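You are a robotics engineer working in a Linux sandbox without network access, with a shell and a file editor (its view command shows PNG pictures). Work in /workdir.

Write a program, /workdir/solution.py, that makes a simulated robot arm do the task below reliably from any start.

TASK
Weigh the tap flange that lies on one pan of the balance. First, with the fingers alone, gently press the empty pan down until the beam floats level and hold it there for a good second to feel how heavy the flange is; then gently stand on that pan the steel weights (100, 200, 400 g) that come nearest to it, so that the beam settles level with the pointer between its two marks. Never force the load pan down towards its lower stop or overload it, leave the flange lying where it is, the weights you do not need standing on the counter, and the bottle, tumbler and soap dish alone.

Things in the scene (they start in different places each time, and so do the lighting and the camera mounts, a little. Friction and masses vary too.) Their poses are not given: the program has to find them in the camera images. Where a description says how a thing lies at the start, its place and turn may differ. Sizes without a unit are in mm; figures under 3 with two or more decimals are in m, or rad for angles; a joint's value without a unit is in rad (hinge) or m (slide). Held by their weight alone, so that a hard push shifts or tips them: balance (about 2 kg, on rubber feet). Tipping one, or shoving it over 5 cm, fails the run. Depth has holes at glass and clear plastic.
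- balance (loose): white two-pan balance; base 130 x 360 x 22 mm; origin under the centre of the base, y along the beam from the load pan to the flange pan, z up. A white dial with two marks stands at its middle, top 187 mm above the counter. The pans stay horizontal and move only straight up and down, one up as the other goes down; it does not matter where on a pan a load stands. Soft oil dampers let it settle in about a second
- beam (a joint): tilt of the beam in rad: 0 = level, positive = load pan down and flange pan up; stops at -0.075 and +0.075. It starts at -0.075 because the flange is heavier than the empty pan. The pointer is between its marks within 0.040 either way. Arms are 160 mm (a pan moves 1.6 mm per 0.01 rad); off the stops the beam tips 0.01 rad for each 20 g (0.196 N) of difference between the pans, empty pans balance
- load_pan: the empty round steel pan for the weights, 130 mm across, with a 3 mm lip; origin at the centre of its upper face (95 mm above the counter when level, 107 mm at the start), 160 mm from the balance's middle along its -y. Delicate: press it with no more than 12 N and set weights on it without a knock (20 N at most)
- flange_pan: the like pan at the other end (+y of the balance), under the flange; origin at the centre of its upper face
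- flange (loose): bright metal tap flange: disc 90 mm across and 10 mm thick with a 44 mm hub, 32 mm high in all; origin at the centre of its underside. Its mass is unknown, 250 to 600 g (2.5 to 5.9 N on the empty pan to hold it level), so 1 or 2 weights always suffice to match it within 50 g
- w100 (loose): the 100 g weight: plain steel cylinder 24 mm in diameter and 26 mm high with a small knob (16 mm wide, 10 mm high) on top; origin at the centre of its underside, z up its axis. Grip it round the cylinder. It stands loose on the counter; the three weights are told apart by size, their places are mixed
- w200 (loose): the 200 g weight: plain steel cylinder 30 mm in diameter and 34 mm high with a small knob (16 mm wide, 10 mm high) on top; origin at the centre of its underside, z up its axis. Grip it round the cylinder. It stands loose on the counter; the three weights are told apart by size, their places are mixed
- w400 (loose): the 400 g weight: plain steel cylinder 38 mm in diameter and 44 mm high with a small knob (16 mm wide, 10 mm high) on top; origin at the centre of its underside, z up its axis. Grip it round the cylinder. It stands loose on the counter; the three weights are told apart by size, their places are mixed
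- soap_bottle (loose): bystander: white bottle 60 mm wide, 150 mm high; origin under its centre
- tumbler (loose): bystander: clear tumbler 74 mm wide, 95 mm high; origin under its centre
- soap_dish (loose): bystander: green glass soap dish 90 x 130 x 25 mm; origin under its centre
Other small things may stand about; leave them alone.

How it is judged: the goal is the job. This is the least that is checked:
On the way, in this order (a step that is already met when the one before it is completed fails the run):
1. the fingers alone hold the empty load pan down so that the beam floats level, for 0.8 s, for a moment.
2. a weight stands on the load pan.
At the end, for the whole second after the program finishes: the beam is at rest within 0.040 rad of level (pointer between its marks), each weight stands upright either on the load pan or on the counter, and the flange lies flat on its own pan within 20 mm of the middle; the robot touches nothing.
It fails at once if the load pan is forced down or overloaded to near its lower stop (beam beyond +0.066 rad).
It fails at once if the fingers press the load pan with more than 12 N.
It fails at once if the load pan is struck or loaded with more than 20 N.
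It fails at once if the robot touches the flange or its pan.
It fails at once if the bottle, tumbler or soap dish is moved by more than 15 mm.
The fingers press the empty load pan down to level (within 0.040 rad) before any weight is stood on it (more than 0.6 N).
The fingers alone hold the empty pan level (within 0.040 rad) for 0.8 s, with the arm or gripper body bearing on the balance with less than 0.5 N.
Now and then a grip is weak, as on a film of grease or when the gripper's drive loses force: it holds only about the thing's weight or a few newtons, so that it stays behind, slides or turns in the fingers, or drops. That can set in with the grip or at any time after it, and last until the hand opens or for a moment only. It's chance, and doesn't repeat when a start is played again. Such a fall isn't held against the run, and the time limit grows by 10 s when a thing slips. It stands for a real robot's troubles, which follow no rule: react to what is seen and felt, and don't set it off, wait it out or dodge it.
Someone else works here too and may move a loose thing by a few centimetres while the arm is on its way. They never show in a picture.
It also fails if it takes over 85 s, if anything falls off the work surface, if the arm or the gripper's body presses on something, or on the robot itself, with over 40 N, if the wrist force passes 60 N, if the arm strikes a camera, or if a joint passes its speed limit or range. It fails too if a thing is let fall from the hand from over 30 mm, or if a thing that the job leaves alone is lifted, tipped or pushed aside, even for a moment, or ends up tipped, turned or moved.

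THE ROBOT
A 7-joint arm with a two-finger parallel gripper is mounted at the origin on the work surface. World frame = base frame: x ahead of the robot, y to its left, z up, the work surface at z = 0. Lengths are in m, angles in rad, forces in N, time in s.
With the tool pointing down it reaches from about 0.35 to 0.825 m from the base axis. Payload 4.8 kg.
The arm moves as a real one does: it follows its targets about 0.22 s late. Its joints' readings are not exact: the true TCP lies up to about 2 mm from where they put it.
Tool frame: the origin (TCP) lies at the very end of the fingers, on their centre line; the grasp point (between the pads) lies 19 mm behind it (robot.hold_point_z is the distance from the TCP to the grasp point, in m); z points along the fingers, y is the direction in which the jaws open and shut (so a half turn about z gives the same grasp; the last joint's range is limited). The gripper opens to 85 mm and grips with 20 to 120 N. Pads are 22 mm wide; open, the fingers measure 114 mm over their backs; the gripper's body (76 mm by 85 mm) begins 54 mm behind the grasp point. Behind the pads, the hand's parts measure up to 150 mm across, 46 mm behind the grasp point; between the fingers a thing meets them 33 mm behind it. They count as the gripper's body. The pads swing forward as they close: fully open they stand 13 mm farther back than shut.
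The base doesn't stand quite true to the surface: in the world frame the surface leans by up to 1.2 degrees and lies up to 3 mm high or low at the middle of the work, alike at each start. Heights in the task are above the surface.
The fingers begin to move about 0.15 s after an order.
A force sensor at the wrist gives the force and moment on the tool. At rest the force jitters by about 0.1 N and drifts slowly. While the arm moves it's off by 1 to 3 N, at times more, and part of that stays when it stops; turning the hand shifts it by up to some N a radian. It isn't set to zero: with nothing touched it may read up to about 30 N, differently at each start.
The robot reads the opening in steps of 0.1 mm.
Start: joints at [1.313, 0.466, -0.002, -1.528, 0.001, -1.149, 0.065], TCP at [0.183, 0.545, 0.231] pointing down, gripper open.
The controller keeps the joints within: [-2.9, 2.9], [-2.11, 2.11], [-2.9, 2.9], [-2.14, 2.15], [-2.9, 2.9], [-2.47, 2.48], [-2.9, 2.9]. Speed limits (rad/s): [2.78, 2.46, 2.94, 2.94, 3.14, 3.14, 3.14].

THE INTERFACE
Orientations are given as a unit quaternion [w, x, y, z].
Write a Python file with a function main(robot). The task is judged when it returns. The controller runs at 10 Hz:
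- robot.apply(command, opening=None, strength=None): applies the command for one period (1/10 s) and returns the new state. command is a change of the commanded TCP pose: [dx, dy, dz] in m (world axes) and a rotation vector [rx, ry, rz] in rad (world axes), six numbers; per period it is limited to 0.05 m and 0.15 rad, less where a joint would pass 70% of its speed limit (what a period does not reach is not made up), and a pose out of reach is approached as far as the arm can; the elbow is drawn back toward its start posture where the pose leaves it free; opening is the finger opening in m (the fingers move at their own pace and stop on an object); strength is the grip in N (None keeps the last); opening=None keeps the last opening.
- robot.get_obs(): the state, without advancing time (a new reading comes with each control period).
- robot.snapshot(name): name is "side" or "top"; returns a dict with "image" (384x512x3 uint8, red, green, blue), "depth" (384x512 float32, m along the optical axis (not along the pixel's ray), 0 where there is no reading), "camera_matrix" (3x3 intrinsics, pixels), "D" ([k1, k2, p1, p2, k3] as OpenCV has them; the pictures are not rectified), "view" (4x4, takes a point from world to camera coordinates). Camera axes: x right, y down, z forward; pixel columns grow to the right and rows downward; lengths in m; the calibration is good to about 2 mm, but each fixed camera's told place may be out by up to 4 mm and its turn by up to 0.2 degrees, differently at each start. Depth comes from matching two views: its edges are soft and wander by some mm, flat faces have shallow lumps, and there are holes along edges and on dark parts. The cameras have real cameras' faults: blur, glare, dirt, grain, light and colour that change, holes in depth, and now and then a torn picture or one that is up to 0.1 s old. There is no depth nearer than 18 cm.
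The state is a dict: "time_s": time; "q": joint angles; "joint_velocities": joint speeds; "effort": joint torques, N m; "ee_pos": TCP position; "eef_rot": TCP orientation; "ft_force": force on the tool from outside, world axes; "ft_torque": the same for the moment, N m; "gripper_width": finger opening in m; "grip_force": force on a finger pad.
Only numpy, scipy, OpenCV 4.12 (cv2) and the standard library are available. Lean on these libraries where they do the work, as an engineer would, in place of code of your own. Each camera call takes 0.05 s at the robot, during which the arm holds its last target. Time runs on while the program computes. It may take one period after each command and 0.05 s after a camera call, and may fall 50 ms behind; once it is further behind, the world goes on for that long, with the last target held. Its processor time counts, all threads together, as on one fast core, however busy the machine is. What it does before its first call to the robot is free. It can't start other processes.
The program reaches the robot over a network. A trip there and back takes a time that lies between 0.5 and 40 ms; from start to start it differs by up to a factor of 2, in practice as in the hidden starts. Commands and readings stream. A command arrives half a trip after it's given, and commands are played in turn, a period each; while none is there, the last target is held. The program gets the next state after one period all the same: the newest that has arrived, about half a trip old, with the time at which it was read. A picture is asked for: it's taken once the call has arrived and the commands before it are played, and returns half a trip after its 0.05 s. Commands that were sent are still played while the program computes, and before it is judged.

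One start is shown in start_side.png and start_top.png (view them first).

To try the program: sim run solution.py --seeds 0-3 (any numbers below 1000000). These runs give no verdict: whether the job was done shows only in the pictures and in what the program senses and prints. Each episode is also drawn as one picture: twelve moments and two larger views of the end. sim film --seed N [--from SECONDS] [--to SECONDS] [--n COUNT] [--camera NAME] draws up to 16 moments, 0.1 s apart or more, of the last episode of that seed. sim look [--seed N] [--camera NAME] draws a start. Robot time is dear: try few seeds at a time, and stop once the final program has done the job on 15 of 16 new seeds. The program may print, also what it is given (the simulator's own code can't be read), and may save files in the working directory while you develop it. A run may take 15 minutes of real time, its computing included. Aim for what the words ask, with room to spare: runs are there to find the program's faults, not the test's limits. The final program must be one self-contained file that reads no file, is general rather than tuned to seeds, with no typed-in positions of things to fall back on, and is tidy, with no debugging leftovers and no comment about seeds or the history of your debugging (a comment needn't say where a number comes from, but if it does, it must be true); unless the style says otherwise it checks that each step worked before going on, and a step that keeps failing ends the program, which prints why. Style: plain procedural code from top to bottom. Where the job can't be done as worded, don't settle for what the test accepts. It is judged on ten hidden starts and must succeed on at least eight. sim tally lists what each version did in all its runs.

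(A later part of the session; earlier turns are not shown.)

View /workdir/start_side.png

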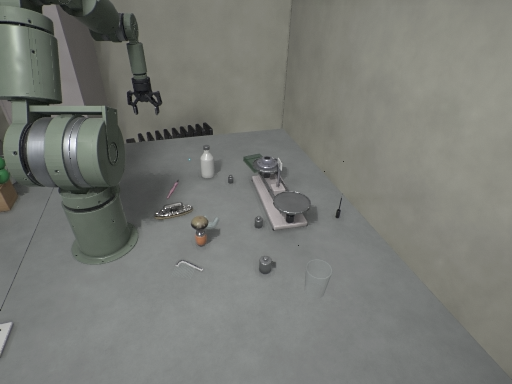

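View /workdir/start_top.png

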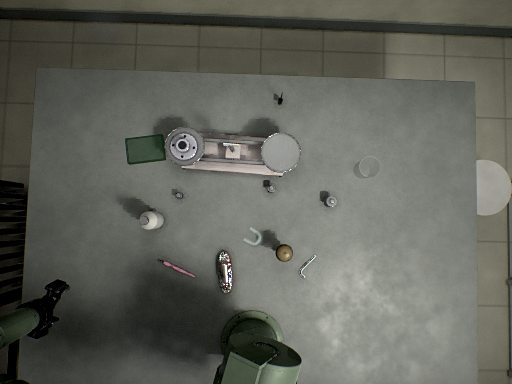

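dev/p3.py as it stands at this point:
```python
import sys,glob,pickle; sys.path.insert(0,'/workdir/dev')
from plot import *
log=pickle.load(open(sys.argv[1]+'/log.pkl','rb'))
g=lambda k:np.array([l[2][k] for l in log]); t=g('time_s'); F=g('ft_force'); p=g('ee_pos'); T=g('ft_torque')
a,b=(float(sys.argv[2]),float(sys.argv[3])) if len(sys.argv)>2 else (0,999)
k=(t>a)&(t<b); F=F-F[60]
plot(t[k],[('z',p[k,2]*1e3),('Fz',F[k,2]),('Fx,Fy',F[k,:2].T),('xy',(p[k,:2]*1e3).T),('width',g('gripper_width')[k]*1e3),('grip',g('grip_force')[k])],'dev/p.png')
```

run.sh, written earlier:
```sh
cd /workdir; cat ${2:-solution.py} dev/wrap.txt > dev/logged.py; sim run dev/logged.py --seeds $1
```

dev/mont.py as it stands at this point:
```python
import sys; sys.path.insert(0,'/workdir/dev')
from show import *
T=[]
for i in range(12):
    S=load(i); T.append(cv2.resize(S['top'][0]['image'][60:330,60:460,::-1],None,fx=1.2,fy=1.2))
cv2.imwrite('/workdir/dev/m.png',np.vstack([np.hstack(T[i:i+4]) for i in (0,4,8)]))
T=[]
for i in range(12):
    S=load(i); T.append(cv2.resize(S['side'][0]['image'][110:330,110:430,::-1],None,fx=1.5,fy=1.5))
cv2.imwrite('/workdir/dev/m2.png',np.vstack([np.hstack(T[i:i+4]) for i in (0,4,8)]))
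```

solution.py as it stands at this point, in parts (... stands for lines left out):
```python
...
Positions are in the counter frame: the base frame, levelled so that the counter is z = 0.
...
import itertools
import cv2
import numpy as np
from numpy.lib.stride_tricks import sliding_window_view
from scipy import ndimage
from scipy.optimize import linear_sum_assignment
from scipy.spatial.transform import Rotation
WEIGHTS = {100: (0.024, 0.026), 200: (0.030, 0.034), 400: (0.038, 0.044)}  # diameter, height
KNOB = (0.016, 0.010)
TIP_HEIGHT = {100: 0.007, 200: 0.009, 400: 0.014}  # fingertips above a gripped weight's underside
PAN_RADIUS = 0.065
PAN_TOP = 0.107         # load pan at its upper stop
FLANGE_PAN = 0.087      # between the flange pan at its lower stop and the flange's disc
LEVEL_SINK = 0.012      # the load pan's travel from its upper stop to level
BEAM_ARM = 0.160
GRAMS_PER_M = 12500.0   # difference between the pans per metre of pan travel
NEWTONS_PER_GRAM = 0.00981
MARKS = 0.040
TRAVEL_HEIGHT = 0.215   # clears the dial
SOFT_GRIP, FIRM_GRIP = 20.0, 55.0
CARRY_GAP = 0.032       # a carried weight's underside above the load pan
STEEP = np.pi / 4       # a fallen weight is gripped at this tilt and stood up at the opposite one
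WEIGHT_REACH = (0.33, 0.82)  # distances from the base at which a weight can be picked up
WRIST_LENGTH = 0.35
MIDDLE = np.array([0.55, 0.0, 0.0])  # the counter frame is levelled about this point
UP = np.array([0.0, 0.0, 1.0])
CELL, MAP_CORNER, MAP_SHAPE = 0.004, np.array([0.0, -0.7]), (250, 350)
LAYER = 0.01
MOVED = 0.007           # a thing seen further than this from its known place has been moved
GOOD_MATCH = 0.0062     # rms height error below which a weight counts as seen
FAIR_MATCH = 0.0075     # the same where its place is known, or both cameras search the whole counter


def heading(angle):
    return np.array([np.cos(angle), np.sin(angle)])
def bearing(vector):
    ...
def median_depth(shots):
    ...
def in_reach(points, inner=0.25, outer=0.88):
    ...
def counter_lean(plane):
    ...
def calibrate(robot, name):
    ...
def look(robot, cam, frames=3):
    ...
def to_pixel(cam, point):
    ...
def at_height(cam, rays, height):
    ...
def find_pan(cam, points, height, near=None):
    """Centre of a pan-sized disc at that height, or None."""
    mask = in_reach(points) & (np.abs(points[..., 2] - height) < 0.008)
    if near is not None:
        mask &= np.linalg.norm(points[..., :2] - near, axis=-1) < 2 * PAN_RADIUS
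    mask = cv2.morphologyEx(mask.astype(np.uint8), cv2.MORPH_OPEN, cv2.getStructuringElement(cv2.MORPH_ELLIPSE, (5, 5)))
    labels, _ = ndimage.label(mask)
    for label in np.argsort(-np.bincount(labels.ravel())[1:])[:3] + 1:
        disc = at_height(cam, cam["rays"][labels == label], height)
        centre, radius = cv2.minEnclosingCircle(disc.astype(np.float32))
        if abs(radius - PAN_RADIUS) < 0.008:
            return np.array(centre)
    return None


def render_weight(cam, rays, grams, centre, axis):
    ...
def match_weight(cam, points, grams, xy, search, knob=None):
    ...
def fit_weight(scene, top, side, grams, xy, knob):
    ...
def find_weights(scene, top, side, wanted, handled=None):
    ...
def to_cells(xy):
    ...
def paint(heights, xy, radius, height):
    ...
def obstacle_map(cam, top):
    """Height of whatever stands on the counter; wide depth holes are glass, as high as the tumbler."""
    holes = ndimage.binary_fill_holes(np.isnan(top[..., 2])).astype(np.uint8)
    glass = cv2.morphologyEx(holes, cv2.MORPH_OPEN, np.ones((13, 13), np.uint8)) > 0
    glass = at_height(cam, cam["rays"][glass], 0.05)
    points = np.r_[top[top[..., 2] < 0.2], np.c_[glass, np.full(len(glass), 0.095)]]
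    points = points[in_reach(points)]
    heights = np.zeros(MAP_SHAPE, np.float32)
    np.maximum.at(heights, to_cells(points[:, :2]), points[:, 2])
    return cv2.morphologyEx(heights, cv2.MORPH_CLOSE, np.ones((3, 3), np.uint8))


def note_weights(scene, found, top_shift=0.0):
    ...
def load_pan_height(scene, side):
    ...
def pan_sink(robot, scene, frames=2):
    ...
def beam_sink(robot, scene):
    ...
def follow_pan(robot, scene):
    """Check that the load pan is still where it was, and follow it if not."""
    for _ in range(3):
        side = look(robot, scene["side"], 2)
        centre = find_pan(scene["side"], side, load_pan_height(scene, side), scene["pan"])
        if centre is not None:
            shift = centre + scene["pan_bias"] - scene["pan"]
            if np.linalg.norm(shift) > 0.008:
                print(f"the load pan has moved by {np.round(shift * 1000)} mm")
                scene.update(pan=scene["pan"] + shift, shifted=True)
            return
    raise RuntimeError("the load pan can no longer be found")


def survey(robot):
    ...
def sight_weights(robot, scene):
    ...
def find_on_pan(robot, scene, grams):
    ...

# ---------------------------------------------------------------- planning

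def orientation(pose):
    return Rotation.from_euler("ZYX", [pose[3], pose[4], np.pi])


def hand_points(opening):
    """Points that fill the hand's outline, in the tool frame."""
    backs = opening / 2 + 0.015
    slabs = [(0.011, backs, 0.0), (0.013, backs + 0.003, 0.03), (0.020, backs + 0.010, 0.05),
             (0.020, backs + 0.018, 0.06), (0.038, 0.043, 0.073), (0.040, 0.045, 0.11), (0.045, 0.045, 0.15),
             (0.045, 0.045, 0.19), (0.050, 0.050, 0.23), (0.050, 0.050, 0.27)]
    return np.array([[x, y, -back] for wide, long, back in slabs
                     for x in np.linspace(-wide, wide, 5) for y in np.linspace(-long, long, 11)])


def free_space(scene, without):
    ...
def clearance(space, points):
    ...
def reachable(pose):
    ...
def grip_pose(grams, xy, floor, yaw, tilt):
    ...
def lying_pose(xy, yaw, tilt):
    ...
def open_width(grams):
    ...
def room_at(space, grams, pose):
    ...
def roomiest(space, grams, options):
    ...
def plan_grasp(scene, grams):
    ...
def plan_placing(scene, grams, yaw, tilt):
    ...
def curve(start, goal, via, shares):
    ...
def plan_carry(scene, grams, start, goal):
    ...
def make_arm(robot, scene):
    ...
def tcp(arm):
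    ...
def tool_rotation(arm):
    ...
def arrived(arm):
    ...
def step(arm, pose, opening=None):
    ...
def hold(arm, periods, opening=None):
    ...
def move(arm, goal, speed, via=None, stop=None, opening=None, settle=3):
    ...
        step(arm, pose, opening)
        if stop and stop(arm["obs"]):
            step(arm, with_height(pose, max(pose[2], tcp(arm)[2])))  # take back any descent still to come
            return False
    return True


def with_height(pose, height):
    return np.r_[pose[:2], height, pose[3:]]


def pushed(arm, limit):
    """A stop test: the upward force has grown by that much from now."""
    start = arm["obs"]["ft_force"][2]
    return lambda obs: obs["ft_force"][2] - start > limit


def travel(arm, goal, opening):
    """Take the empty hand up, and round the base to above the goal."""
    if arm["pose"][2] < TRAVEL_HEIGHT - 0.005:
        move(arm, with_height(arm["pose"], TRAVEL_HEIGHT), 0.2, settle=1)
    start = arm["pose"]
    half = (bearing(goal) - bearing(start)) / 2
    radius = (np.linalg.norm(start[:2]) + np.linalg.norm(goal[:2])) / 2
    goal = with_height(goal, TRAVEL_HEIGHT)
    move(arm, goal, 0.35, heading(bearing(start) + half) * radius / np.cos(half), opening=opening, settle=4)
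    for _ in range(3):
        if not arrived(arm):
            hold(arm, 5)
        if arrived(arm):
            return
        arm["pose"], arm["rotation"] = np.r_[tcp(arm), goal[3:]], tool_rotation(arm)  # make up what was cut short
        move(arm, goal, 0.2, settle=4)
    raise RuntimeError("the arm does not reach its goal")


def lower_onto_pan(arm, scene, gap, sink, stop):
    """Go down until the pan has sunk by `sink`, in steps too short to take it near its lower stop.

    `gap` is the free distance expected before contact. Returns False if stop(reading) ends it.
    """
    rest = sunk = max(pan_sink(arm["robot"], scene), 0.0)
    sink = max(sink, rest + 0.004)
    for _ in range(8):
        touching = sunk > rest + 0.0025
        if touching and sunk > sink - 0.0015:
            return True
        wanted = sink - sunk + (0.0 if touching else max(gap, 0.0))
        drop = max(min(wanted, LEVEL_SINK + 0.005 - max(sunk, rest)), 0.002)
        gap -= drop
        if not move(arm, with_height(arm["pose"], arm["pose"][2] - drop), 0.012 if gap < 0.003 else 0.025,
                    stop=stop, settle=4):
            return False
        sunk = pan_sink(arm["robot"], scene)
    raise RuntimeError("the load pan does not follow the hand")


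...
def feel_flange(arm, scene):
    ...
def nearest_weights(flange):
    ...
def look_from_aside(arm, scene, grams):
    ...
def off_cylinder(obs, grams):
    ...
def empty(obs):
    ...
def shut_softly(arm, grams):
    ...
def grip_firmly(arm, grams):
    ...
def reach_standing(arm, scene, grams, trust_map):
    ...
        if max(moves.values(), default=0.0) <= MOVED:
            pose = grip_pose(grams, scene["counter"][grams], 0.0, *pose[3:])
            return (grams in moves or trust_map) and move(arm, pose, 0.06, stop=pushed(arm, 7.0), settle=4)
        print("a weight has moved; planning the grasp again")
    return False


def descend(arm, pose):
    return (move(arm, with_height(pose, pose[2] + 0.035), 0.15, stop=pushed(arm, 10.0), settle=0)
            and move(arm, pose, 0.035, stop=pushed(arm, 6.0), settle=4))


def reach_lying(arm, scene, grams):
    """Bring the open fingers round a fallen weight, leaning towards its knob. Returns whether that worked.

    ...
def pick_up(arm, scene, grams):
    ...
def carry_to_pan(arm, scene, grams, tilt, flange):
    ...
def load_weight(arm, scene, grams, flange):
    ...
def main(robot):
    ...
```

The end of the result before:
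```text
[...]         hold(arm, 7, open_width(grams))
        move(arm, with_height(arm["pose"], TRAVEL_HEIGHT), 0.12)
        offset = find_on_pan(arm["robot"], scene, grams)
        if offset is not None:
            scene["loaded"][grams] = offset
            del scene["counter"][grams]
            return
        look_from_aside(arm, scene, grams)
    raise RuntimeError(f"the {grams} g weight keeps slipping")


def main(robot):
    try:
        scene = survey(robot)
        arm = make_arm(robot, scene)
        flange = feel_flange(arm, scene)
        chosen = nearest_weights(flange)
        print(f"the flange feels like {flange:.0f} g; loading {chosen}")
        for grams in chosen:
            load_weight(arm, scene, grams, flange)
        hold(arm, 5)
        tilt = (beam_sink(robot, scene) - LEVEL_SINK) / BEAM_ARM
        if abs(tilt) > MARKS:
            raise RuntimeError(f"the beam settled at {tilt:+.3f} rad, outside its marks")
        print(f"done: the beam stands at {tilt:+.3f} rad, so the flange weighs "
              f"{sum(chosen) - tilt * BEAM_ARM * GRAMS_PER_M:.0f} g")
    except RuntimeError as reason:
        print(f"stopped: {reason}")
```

```bash
cd /workdir; python3 - <<'E'
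s=open('/workdir/solution.py').read()
def rep(a,b):
    global s
    assert s.count(a)==1,(a,s.count(a)); s=s.replace(a,b)
rep('cv2.getStructuringElement(cv2.MORPH_ELLIPSE, (5, 5)))','np.ones((3, 3), np.uint8))')
rep('np.linalg.norm(shift) > 0.008','np.linalg.norm(shift) > 0.012')
rep('''    for _ in range(8):
        touching''','''    for _ in range(10):
        touching''')
w='''def with_height(pose, height):
    return np.r_[pose[:2], height, pose[3:]]


'''
rep(w,''); rep('def hand_points',w+'def hand_points')
rep('Take the empty hand up, and round','Take the hand up, and round')
rep('''MARKS = 0.040
''','''MARKS = 0.040           # beam tilt at the dial's marks
''')
rep('''WRIST_LENGTH = 0.35
''','''WRIST_LENGTH = 0.35     # from the fingertips to the wrist's centre
''')
rep('''(250, 350)
LAYER = 0.01
''','''(250, 350)  # the obstacle map's grid
LAYER = 0.01            # height step of the clearance maps
''')
rep('# a thing seen further','# a weight seen further')
rep('''def descend(arm, pose):
''','''def descend(arm, pose):
    """Go down to a pose near the counter, slowly at the end. Returns False if the hand meets something."""
''')
open('/workdir/solution.py','w').write(s)
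E
sed -n '/^def sight_weights/,/^# -* moving/p' solution.py; awk 'length>120' solution.py; sim run solution.py --seeds 1000-1007
```

```text
def sight_weights(robot, scene):
    """Follow the counter's weights with the side camera. Returns how far each one seen has moved."""
    side = look(robot, scene["side"])
    moves = {}
    for grams, known in scene["counter"].items():
        xy, error = match_weight(scene["side"], side, grams, known, 20)
        rival = min(match_weight(scene["side"], side, other, xy, 2)[1] for other in WEIGHTS if other != grams)
        distance = np.linalg.norm(xy - known)
        if distance <= MOVED and error < FAIR_MATCH:
            moves[grams], scene["counter"][grams] = distance, (xy + known) / 2
        elif error < min(GOOD_MATCH, rival) and in_reach(xy, *WEIGHT_REACH):
            moves[grams], scene["counter"][grams] = distance, xy
    return moves


def find_on_pan(robot, scene, grams):
    """Where a newly come weight stands on the load pan, from the pan's centre; None if none has come."""
    side = look(robot, scene["side"], 4)
    offsets, heights = side[..., :2] - scene["pan"], side[..., 2] - load_pan_height(scene, side)
    bump = (np.linalg.norm(offsets, axis=-1) < PAN_RADIUS) & (heights > 0.012) & (heights < 0.07)
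    for other, offset in scene["loaded"].items():
        bump &= np.linalg.norm(offsets - offset, axis=-1) > WEIGHTS[other][0] / 2 + 0.012
    bump = ndimage.binary_opening(bump, np.ones((3, 3)))
    if not bump.any():
        return None
    top = np.sort(heights[bump])[-2]
    if top < WEIGHTS[grams][0] + 0.001:
        raise RuntimeError(f"the {grams} g weight has fallen over on the load pan")
    return np.median(offsets[bump], axis=0)


# ---------------------------------------------------------------- planning

def orientation(pose):
    return Rotation.from_euler("ZYX", [pose[3], pose[4], np.pi])


def with_height(pose, height):
    return np.r_[pose[:2], height, pose[3:]]


def hand_points(opening):
    """Points that fill the hand's outline, in the tool frame."""
    backs = opening / 2 + 0.015
    slabs = [(0.011, backs, 0.0), (0.013, backs + 0.003, 0.03), (0.020, backs + 0.010, 0.05),
             (0.020, backs + 0.018, 0.06), (0.038, 0.043, 0.073), (0.040, 0.045, 0.11), (0.045, 0.045, 0.15),
             (0.045, 0.045, 0.19), (0.050, 0.050, 0.23), (0.050, 0.050, 0.27)]
    return np.array([[x, y, -back] for wide, long, back in slabs
                     for x in np.linspace(-wide, wide, 5) for y in np.linspace(-long, long, 11)])


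def free_space(scene, without):
    """For each height layer, the level distance to the nearest obstacle that reaches up to it."""
    heights = scene["obstacles"].copy()
    for grams, xy in scene["counter"].items():
        if grams != without:
            paint(heights, xy, WEIGHTS[grams][0] / 2, WEIGHTS[grams][1] + KNOB[1])
    for grams, offset in scene["loaded"].items():
        paint(heights, scene["pan"] + offset, WEIGHTS[grams][0] / 2, PAN_TOP + WEIGHTS[grams][1] + KNOB[1])
    return np.array([cv2.distanceTransform((heights < max(level, LAYER)).astype(np.uint8), cv2.DIST_L2, 5) * CELL
                     for level in np.arange(0.0, 0.22, LAYER)])


def clearance(space, points):
    layers = np.clip(((points[:, 2] - 0.005) / LAYER).astype(int), 0, len(space) - 1)
    return space[(layers, *to_cells(points[:, :2]))].min()


def reachable(pose):
    """Whether the last joint and the elbow are within their ranges."""
    wrist = pose[:2] + heading(pose[3]) * np.sin(pose[4]) * WRIST_LENGTH
    return abs(pose[3] - bearing(pose)) < 2.4 and 0.41 < np.linalg.norm(wrist) < 0.81


def grip_pose(grams, xy, floor, yaw, tilt):
    """The hand's pose when it holds a weight that stands at xy on a floor of that height."""
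    most = WEIGHTS[grams][0] / 2 - 0.011
    tip = xy - heading(yaw) * np.clip(0.015 * np.sin(tilt), -most, most)
    return np.r_[tip, floor + TIP_HEIGHT[grams] + 0.008 * abs(np.sin(tilt)), yaw, tilt]


def lying_pose(xy, yaw, tilt):
    """The hand's pose when it holds a weight that lies at xy along the yaw heading."""
    return np.r_[xy - heading(yaw) * 0.003 * np.sin(tilt), 0.005 + 0.008 * np.sin(tilt), yaw, tilt]


def open_width(grams):
    return WEIGHTS[grams][0] + 0.036


def room_at(space, grams, pose):
    """The open hand's clearance in that pose and all the way down to it; none if it is out of reach."""
    if not reachable(pose):
        return 0.0
    return clearance(space, pose[:3] + orientation(pose).apply(hand_points(open_width(grams))))


def roomiest(space, grams, options):
    """Of (pose, penalty) pairs, the pose with room to spare and the least penalty."""
    rooms = [room_at(space, grams, pose) for pose, _ in options]
    scored = [(min(room, 0.022) - penalty, pose) for room, (pose, penalty) in zip(rooms, options) if room > 0]
    if not scored:
        raise RuntimeError(f"there is no room for the hand at the {grams} g weight")
    return max(scored, key=lambda entry: entry[0])[1]


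def plan_grasp(scene, grams):
    """A grasp of a standing weight with little tilting and turning."""
    xy = scene["counter"][grams]
    return roomiest(free_space(scene, grams), grams, [
        (grip_pose(grams, xy, 0.0, bearing(xy) + turn, tilt), 0.02 * abs(tilt) + 0.001 * abs(turn))
        for turn in np.radians(np.arange(-100, 101, 10)) for tilt in np.radians(np.arange(-30, 31, 10))])


def plan_placing(scene, grams, yaw, tilt):
    """The pose that stands a weight on the load pan, beside any other and with the jaws opening past it."""
    middle = -0.010 * heading(scene["beam"])  # a little away from the dial
    away, distance = scene["beam"] - np.pi / 2, 0.028
    for offset in scene["loaded"].values():
        away, distance = bearing(middle - offset), max(0.056 - np.linalg.norm(middle - offset), 0.02)
    spot = middle + heading(away) * distance
    spot = scene["pan"] + spot * min(1.0, 0.038 / np.linalg.norm(spot))
    if tilt == -STEEP:  # lean between the robot and the dial, out of the side camera's line of sight
        return grip_pose(grams, spot, PAN_TOP, scene["beam"] - 0.75 * np.pi, tilt)
    poses = [grip_pose(grams, spot, PAN_TOP, away + k * np.pi, tilt) for k in range(-2, 3)]
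    return min(poses, key=lambda pose: abs(pose[3] - yaw) + 10 * (not reachable(pose)))


def curve(start, goal, via, shares):
    """Poses on the way from start to goal, drawn towards the point `via` in plan."""
    shares = shares[:, None]
    poses = start + (goal - start) * shares
    if via is not None:
        poses[:, :2] += 2 * shares * (1 - shares) * (via - (start[:2] + goal[:2]) / 2)
    return poses


def plan_carry(scene, grams, start, goal):
    """A way that keeps over the counter up to the load pan, and the lowest safe height for it."""
    along = heading(scene["beam"])
    offset = start[:2] - scene["pan"]
    via = start[:2] - along * (offset @ along) if offset @ along > PAN_RADIUS else None
    space = free_space(scene, grams)
    underside = [np.r_[heading(angle) * WEIGHTS[grams][0] / 2, TIP_HEIGHT[grams] + 0.005] for angle in range(7)]
    body = np.r_[hand_points(WEIGHTS[grams][0]), underside]
    points = np.concatenate([np.r_[pose[:2], 0.0] + orientation(pose).apply(body)
                             for pose in curve(start, goal, via, np.linspace(0.15, 1, 25))])
    for height in goal[2] + np.arange(CARRY_GAP, 0.13, 0.015):
        if clearance(space, points + UP * height) > 0.015:
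            break
    return via, height


# ---------------------------------------------------------------- moving
seed 1000: ran (41.23 s, 0.06 s of it while the program computed)
  peaks (forces smoothed over 0.04 s; joint_speed as a share of its limit): {'wrist_N': 8.74, 'joint_speed': 0.26}; upsets: ['w100 was moved 30 mm at 29.8 s']
  printed:
    the flange feels like 405 g; loading (400,)
    done: the beam stands at +0.002 rad, so the flange weighs 396 g
seed 1001: ran (59.38 s, 0.1 s of it while the program computed)
  peaks (forces smoothed over 0.04 s; joint_speed as a share of its limit): {'wrist_N': 5.2, 'joint_speed': 0.34}; upsets: ['w100 was moved 31 mm at 20.8 s']
  printed:
    the flange feels like 347 g; loading (100, 200)
    a weight has moved; planning the grasp again
    done: the beam stands at -0.022 rad, so the flange weighs 344 g
seed 1002: ran (56.03 s, 0.1 s of it while the program computed)
  peaks (forces smoothed over 0.04 s; joint_speed as a share of its limit): {'wrist_N': 7.73, 'joint_speed': 0.32}
  printed:
    the flange feels like 523 g; loading (100, 400)
    done: the beam stands at -0.003 rad, so the flange weighs 506 g
seed 1003: ran (42.73 s, 0.12 s of it while the program computed)
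  peaks (forces smoothed over 0.04 s; joint_speed as a share of its limit): {'wrist_N': 6.78, 'joint_speed': 0.26}; upsets: ['w100 was moved 34 mm at 3.6 s']
  printed:
    the flange feels like 435 g; loading (400,)
    the grip on the 400 g weight is weak; gripping again
    done: the beam stands at -0.026 rad, so the flange weighs 452 g
seed 1004: ran (64.17 s, 0.17 s of it while the program computed)
  peaks (forces smoothed over 0.04 s; joint_speed as a share of its limit): {'wrist_N': 11.89, 'joint_speed': 0.35}; upsets: ['w100 was moved 32 mm at 20.8 s']
  printed:
    the flange feels like 276 g; loading (100, 200)
    a weight has moved; planning the grasp again
    the grip on the 100 g weight is weak; gripping again
    done: the beam stands at +0.017 rad, so the flange weighs 266 g
seed 1005: ran (55.55 s, 0.12 s of it while the program computed)
  peaks (forces smoothed over 0.04 s; joint_speed as a share of its limit): {'wrist_N': 13.8, 'joint_speed': 0.24}
  printed:
    the flange feels like 268 g; loading (100, 200)
    done: the beam stands at +0.009 rad, so the flange weighs 283 g
seed 1006: ran (56.77 s, 0.17 s of it while the program computed)
  peaks (forces smoothed over 0.04 s; joint_speed as a share of its limit): {'wrist_N': 6.09, 'joint_speed': 0.37}; upsets: ['w100 was moved 27 mm at 5.4 s']
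  printed:
    the flange feels like 339 g; loading (100, 200)
    done: the beam stands at -0.020 rad, so the flange weighs 340 g
seed 1007: ran (74.26 s, 0.39 s of it while the program computed)
  peaks (forces smoothed over 0.04 s; joint_speed as a share of its limit): {'wrist_N': 23.87, 'joint_speed': 0.32}; upsets: ['w100 was moved 19 mm at 4.7 s']
  printed:
    the flange feels like 583 g; loading (200, 400)
    the 400 g weight slipped on the way
    done: the beam stands at +0.015 rad, so the flange weighs 569 g
seed 1000 drawn, picture: /workdir/pics/film_56_1000.png
seed 1001 drawn, picture: /workdir/pics/film_56_1001.png
seed 1002 drawn, picture: /workdir/pics/film_56_1002.png
seed 1003 drawn, picture: /workdir/pics/film_56_1003.png
seed 1004 drawn, picture: /workdir/pics/film_56_1004.png
seed 1005 drawn, picture: /workdir/pics/film_56_1005.png
seed 1006 drawn, picture: /workdir/pics/film_56_1006.png
seed 1007 drawn, picture: /workdir/pics/film_56_1007.png
8 run
```

View /workdir/pics/film_56_1007.png

```bash
cd /workdir; sim tally | tail -3; sim film --seed 1007 --from 44 --to 66 --n 16 --camera side
```

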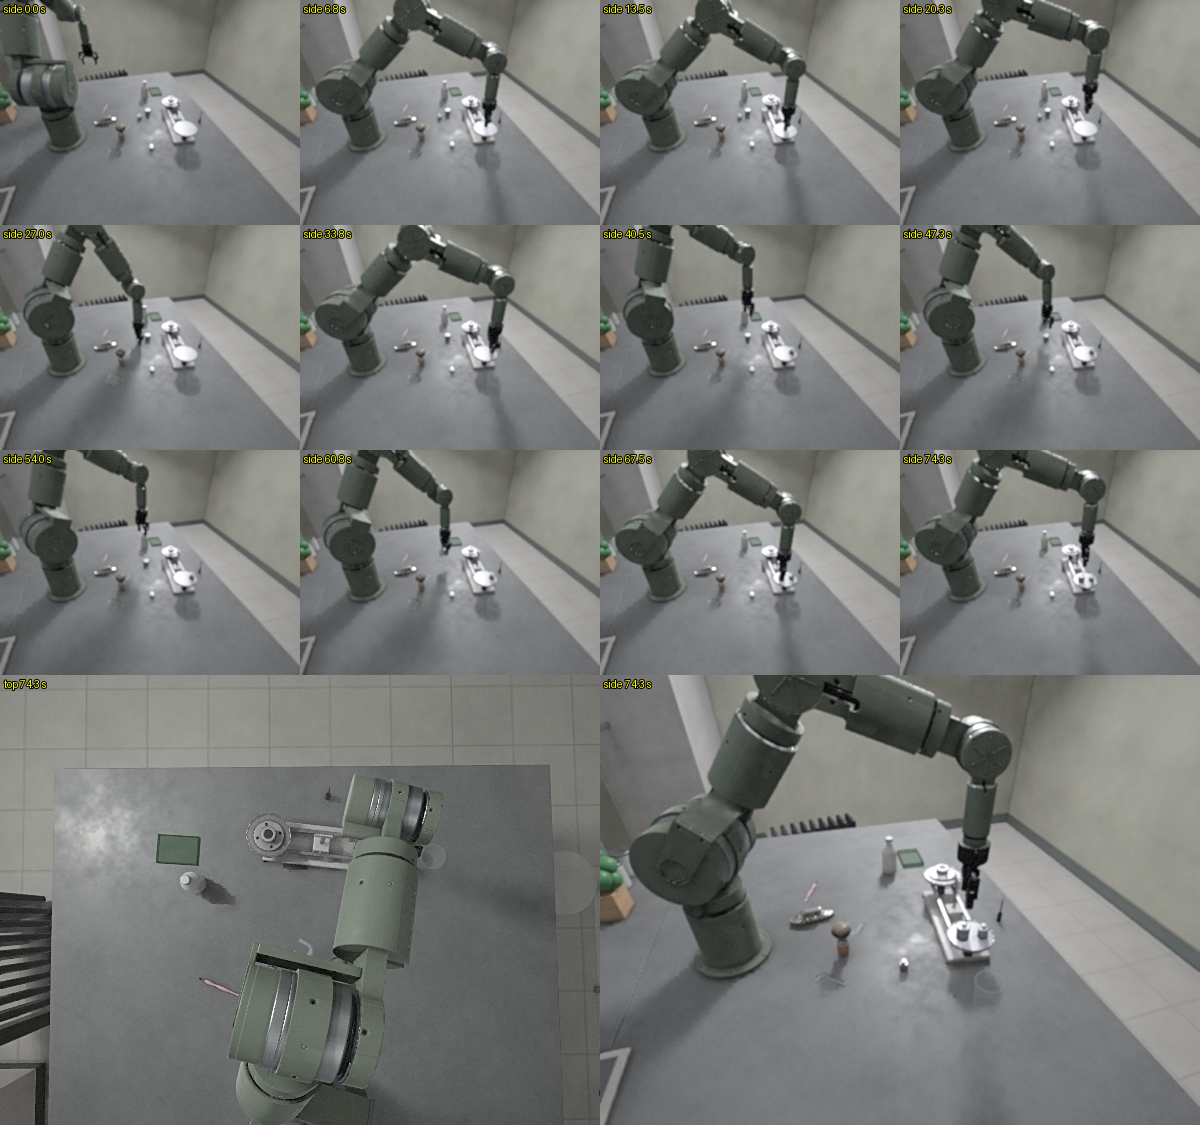

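```text
version 12, dev/logged.py: 1 runs, on seeds 3; peak wrist force 24 N, highest fall 89 mm, largest shift of a thing to be left alone 0 mm
version 13, dev/logged.py: 3 runs, on seeds 1,10,22; peak wrist force 14 N, highest fall 118 mm, largest shift of a thing to be left alone 0 mm
version 14, solution.py as it stands: 8 runs, on seeds 1000-1007; peak wrist force 24 N, highest fall 13 mm, largest shift of a thing to be left alone 0 mm
picture: /workdir/pics/part_1_1007.png
```

```bash
cd /workdir; sim run solution.py --seeds 1008-1015; sim tally | tail -1; python3 - <<'E'
import cv2,glob,numpy as np
T=[]
for s in range(1000,1016):
    im=cv2.imread(sorted(glob.glob(f'/workdir/pics/film_*_{s}.png'))[-1]); c=cv2.resize(im[800:1060,780:1080],None,fx=1.6,fy=1.45,interpolation=cv2.INTER_CUBIC)
    cv2.putText(c,str(s),(5,20),0,.7,(0,255,255),2); T.append(c)
cv2.imwrite('/workdir/dev/m.png',np.vstack([np.hstack(T[i:i+4]) for i in range(0,16,4)]))
E
```

View /workdir/dev/m.png

```text
seed 1008: ran (55.74 s, 0.17 s of it while the program computed)
  peaks (forces smoothed over 0.04 s; joint_speed as a share of its limit): {'wrist_N': 12.66, 'joint_speed': 0.37}
  printed:
    the flange feels like 582 g; loading (200, 400)
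    done: the beam stands at +0.016 rad, so the flange weighs 568 g
seed 1009: ran (59.03 s, 0.23 s of it while the program computed)
  peaks (forces smoothed over 0.04 s; joint_speed as a share of its limit): {'wrist_N': 16.35, 'joint_speed': 0.37}; upsets: ['w100 was moved 32 mm at 38.4 s']
  printed:
    the flange feels like 573 g; loading (200, 400)
    a weight has moved; planning the grasp again
    done: the beam stands at +0.022 rad, so the flange weighs 556 g
seed 1010: ran (58.63 s, 0.11 s of it while the program computed)
  peaks (forces smoothed over 0.04 s; joint_speed as a share of its limit): {'wrist_N': 6.07, 'joint_speed': 0.35}
  printed:
    the flange feels like 346 g; loading (100, 200)
    done: the beam stands at -0.016 rad, so the flange weighs 331 g
seed 1011: ran (67.09 s, 0.21 s of it while the program computed)
  peaks (forces smoothed over 0.04 s; joint_speed as a share of its limit): {'wrist_N': 15.8, 'joint_speed': 0.37}; upsets: ['w100 was moved 32 mm at 38.6 s']
  printed:
    the flange feels like 604 g; loading (200, 400)
    a weight has moved; planning the grasp again
    the grip on the 400 g weight is weak; gripping again
    the grip on the 400 g weight is weak; gripping again
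    done: the beam stands at -0.001 rad, so the flange weighs 603 g
seed 1012: ran (58.61 s, 0.18 s of it while the program computed)
  peaks (forces smoothed over 0.04 s; joint_speed as a share of its limit): {'wrist_N': 10.39, 'joint_speed': 0.44}
  printed:
    the flange feels like 264 g; loading (100, 200)
    done: the beam stands at +0.007 rad, so the flange weighs 285 g
seed 1013: ran (43.88 s, 0.06 s of it while the program computed)
  peaks (forces smoothed over 0.04 s; joint_speed as a share of its limit): {'wrist_N': 5.87, 'joint_speed': 0.27}; upsets: ['w100 was moved 30 mm at 6.0 s']
  printed:
    the flange feels like 400 g; loading (400,)
    the grip on the 400 g weight is weak; gripping again
    done: the beam stands at +0.003 rad, so the flange weighs 395 g
seed 1014: ran (55.21 s, 0.05 s of it while the program computed)
  peaks (forces smoothed over 0.04 s; joint_speed as a share of its limit): {'wrist_N': 14.75, 'joint_speed': 0.25}
  printed:
    the flange feels like 599 g; loading (200, 400)
    done: the beam stands at +0.004 rad, so the flange weighs 591 g
seed 1015: ran (61.41 s, 0.12 s of it while the program computed)
  peaks (forces smoothed over 0.04 s; joint_speed as a share of its limit): {'wrist_N': 12.02, 'joint_speed': 0.27}; upsets: ['w100 was moved 29 mm at 5.3 s']
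  printed:
    the pan was not held level with a steady force; pressing again
    the flange feels like 515 g; loading (100, 400)
    done: the beam stands at -0.011 rad, so the flange weighs 523 g
seed 1008 drawn, picture: /workdir/pics/film_64_1008.png
seed 1009 drawn, picture: /workdir/pics/film_64_1009.png
seed 1010 drawn, picture: /workdir/pics/film_64_1010.png
seed 1011 drawn, picture: /workdir/pics/film_64_1011.png
seed 1012 drawn, picture: /workdir/pics/film_64_1012.png
seed 1013 drawn, picture: /workdir/pics/film_64_1013.png
seed 1014 drawn, picture: /workdir/pics/film_64_1014.png
seed 1015 drawn, picture: /workdir/pics/film_64_1015.png
8 run
version 14, solution.py as it stands: 16 runs, on seeds 1000-1015; peak wrist force 24 N, highest fall 13 mm, largest shift of a thing to be left alone 0 mm
```

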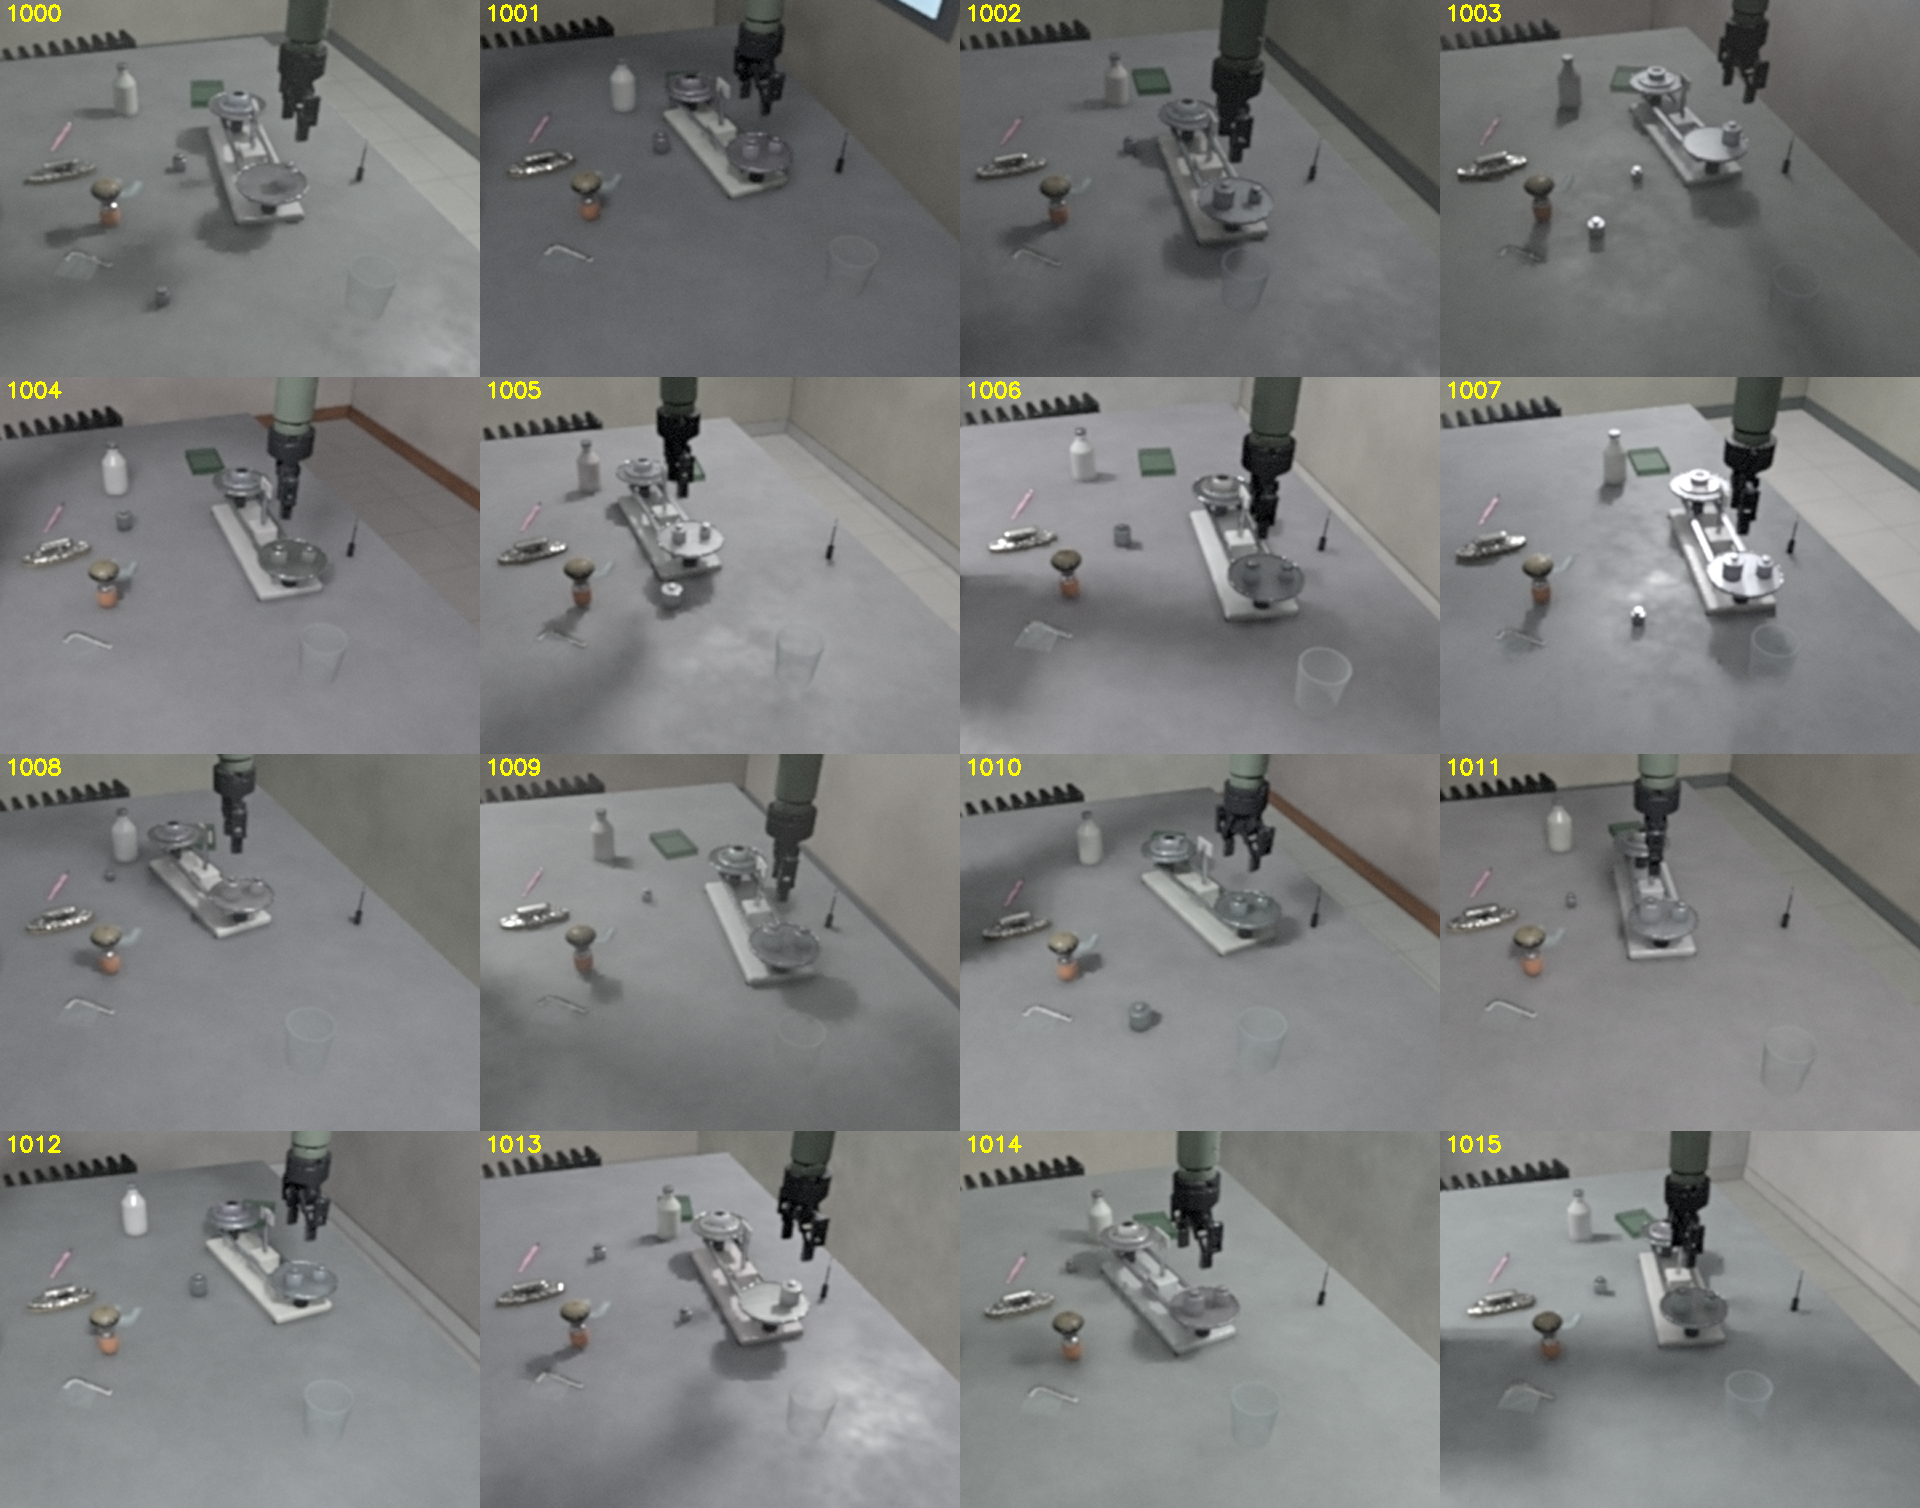

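```bash
cd /workdir; cp solution.py dev/exp3.py; cat >> dev/exp3.py <<'E'

def main(robot):
    scene = survey(robot); arm = make_arm(robot, scene); print(scene['pan'], feel_flange(arm, scene))
E
bash dev/run.sh 1015 dev/exp3.py | tee dev/out.txt; python3 dev/p3.py $(grep -o '/workdir/data/r_.*' dev/out.txt) 4.5 30; sim film --seed 1015 --from 5 --to 17 --n 4 >/dev/null; python3 - <<'E'
import pickle,numpy as np,glob
for d in sorted(glob.glob('/workdir/data/r_*')):
    log=pickle.load(open(d+'/log.pkl','rb'))
    g=lambda k:np.array([l[2][k] for l in log]); t=g('time_s'); F=g('ft_force'); w=g('gripper_width')
    F=F-F[(t>7.2)&(t<8.1)].mean(0); k=(t>8)&(t<17)&(w<.001)
    print('%.1f/%.1f/%.1f'%(np.median(F[k&(t>11)&(t<13),2]),F[k,2].max(),np.linalg.norm(F[k],axis=1).max()),end='  ')
E
```

View /workdir/dev/p.png

```text
seed 1015: ran (25.57 s, 0.07 s of it while the program computed)
  peaks (forces smoothed over 0.04 s; joint_speed as a share of its limit): {'wrist_N': 7.51, 'joint_speed': 0.24}; upsets: ['w100 was moved 29 mm at 5.3 s']
  printed:
    the pan was not held level with a steady force; pressing again
    [ 0.59271029 -0.11400075] 515.0872511367584
    /workdir/data/r_1799217381093_11536
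seed 1015 drawn, picture: /workdir/pics/film_65_1015.png
1 run
3.6/3.9/5.7  3.8/4.0/5.3  5.2/5.5/7.7  6.0/6.4/8.7  5.2/5.5/7.5  4.2/4.5/6.7  3.3/3.7/5.0  3.2/3.4/4.8  3.4/3.6/5.6  0.2/3.3/4.5  0.0/3.1/4.1  5.3/5.6/8.2  5.1/5.4/7.8  2.5/3.0/4.2  5.5/5.8/8.0  3.4/4.0/5.3  5.8/6.1/9.0  4.2/4.5/6.5  5.3/5.6/7.6  3.7/4.0/5.6  3.0/3.3/4.4  3.0/3.4/4.6  3.1/3.6/5.1  3.4/3.6/5.2  3.4/3.7/4.8  4.2/4.5/6.8  3.0/3.2/4.7  3.8/4.1/5.5  3.7/4.0/6.0  3.4/4.9/5.3  3.0/3.4/4.6  2.8/3.2/4.7  0.1/9.4/9.4
```

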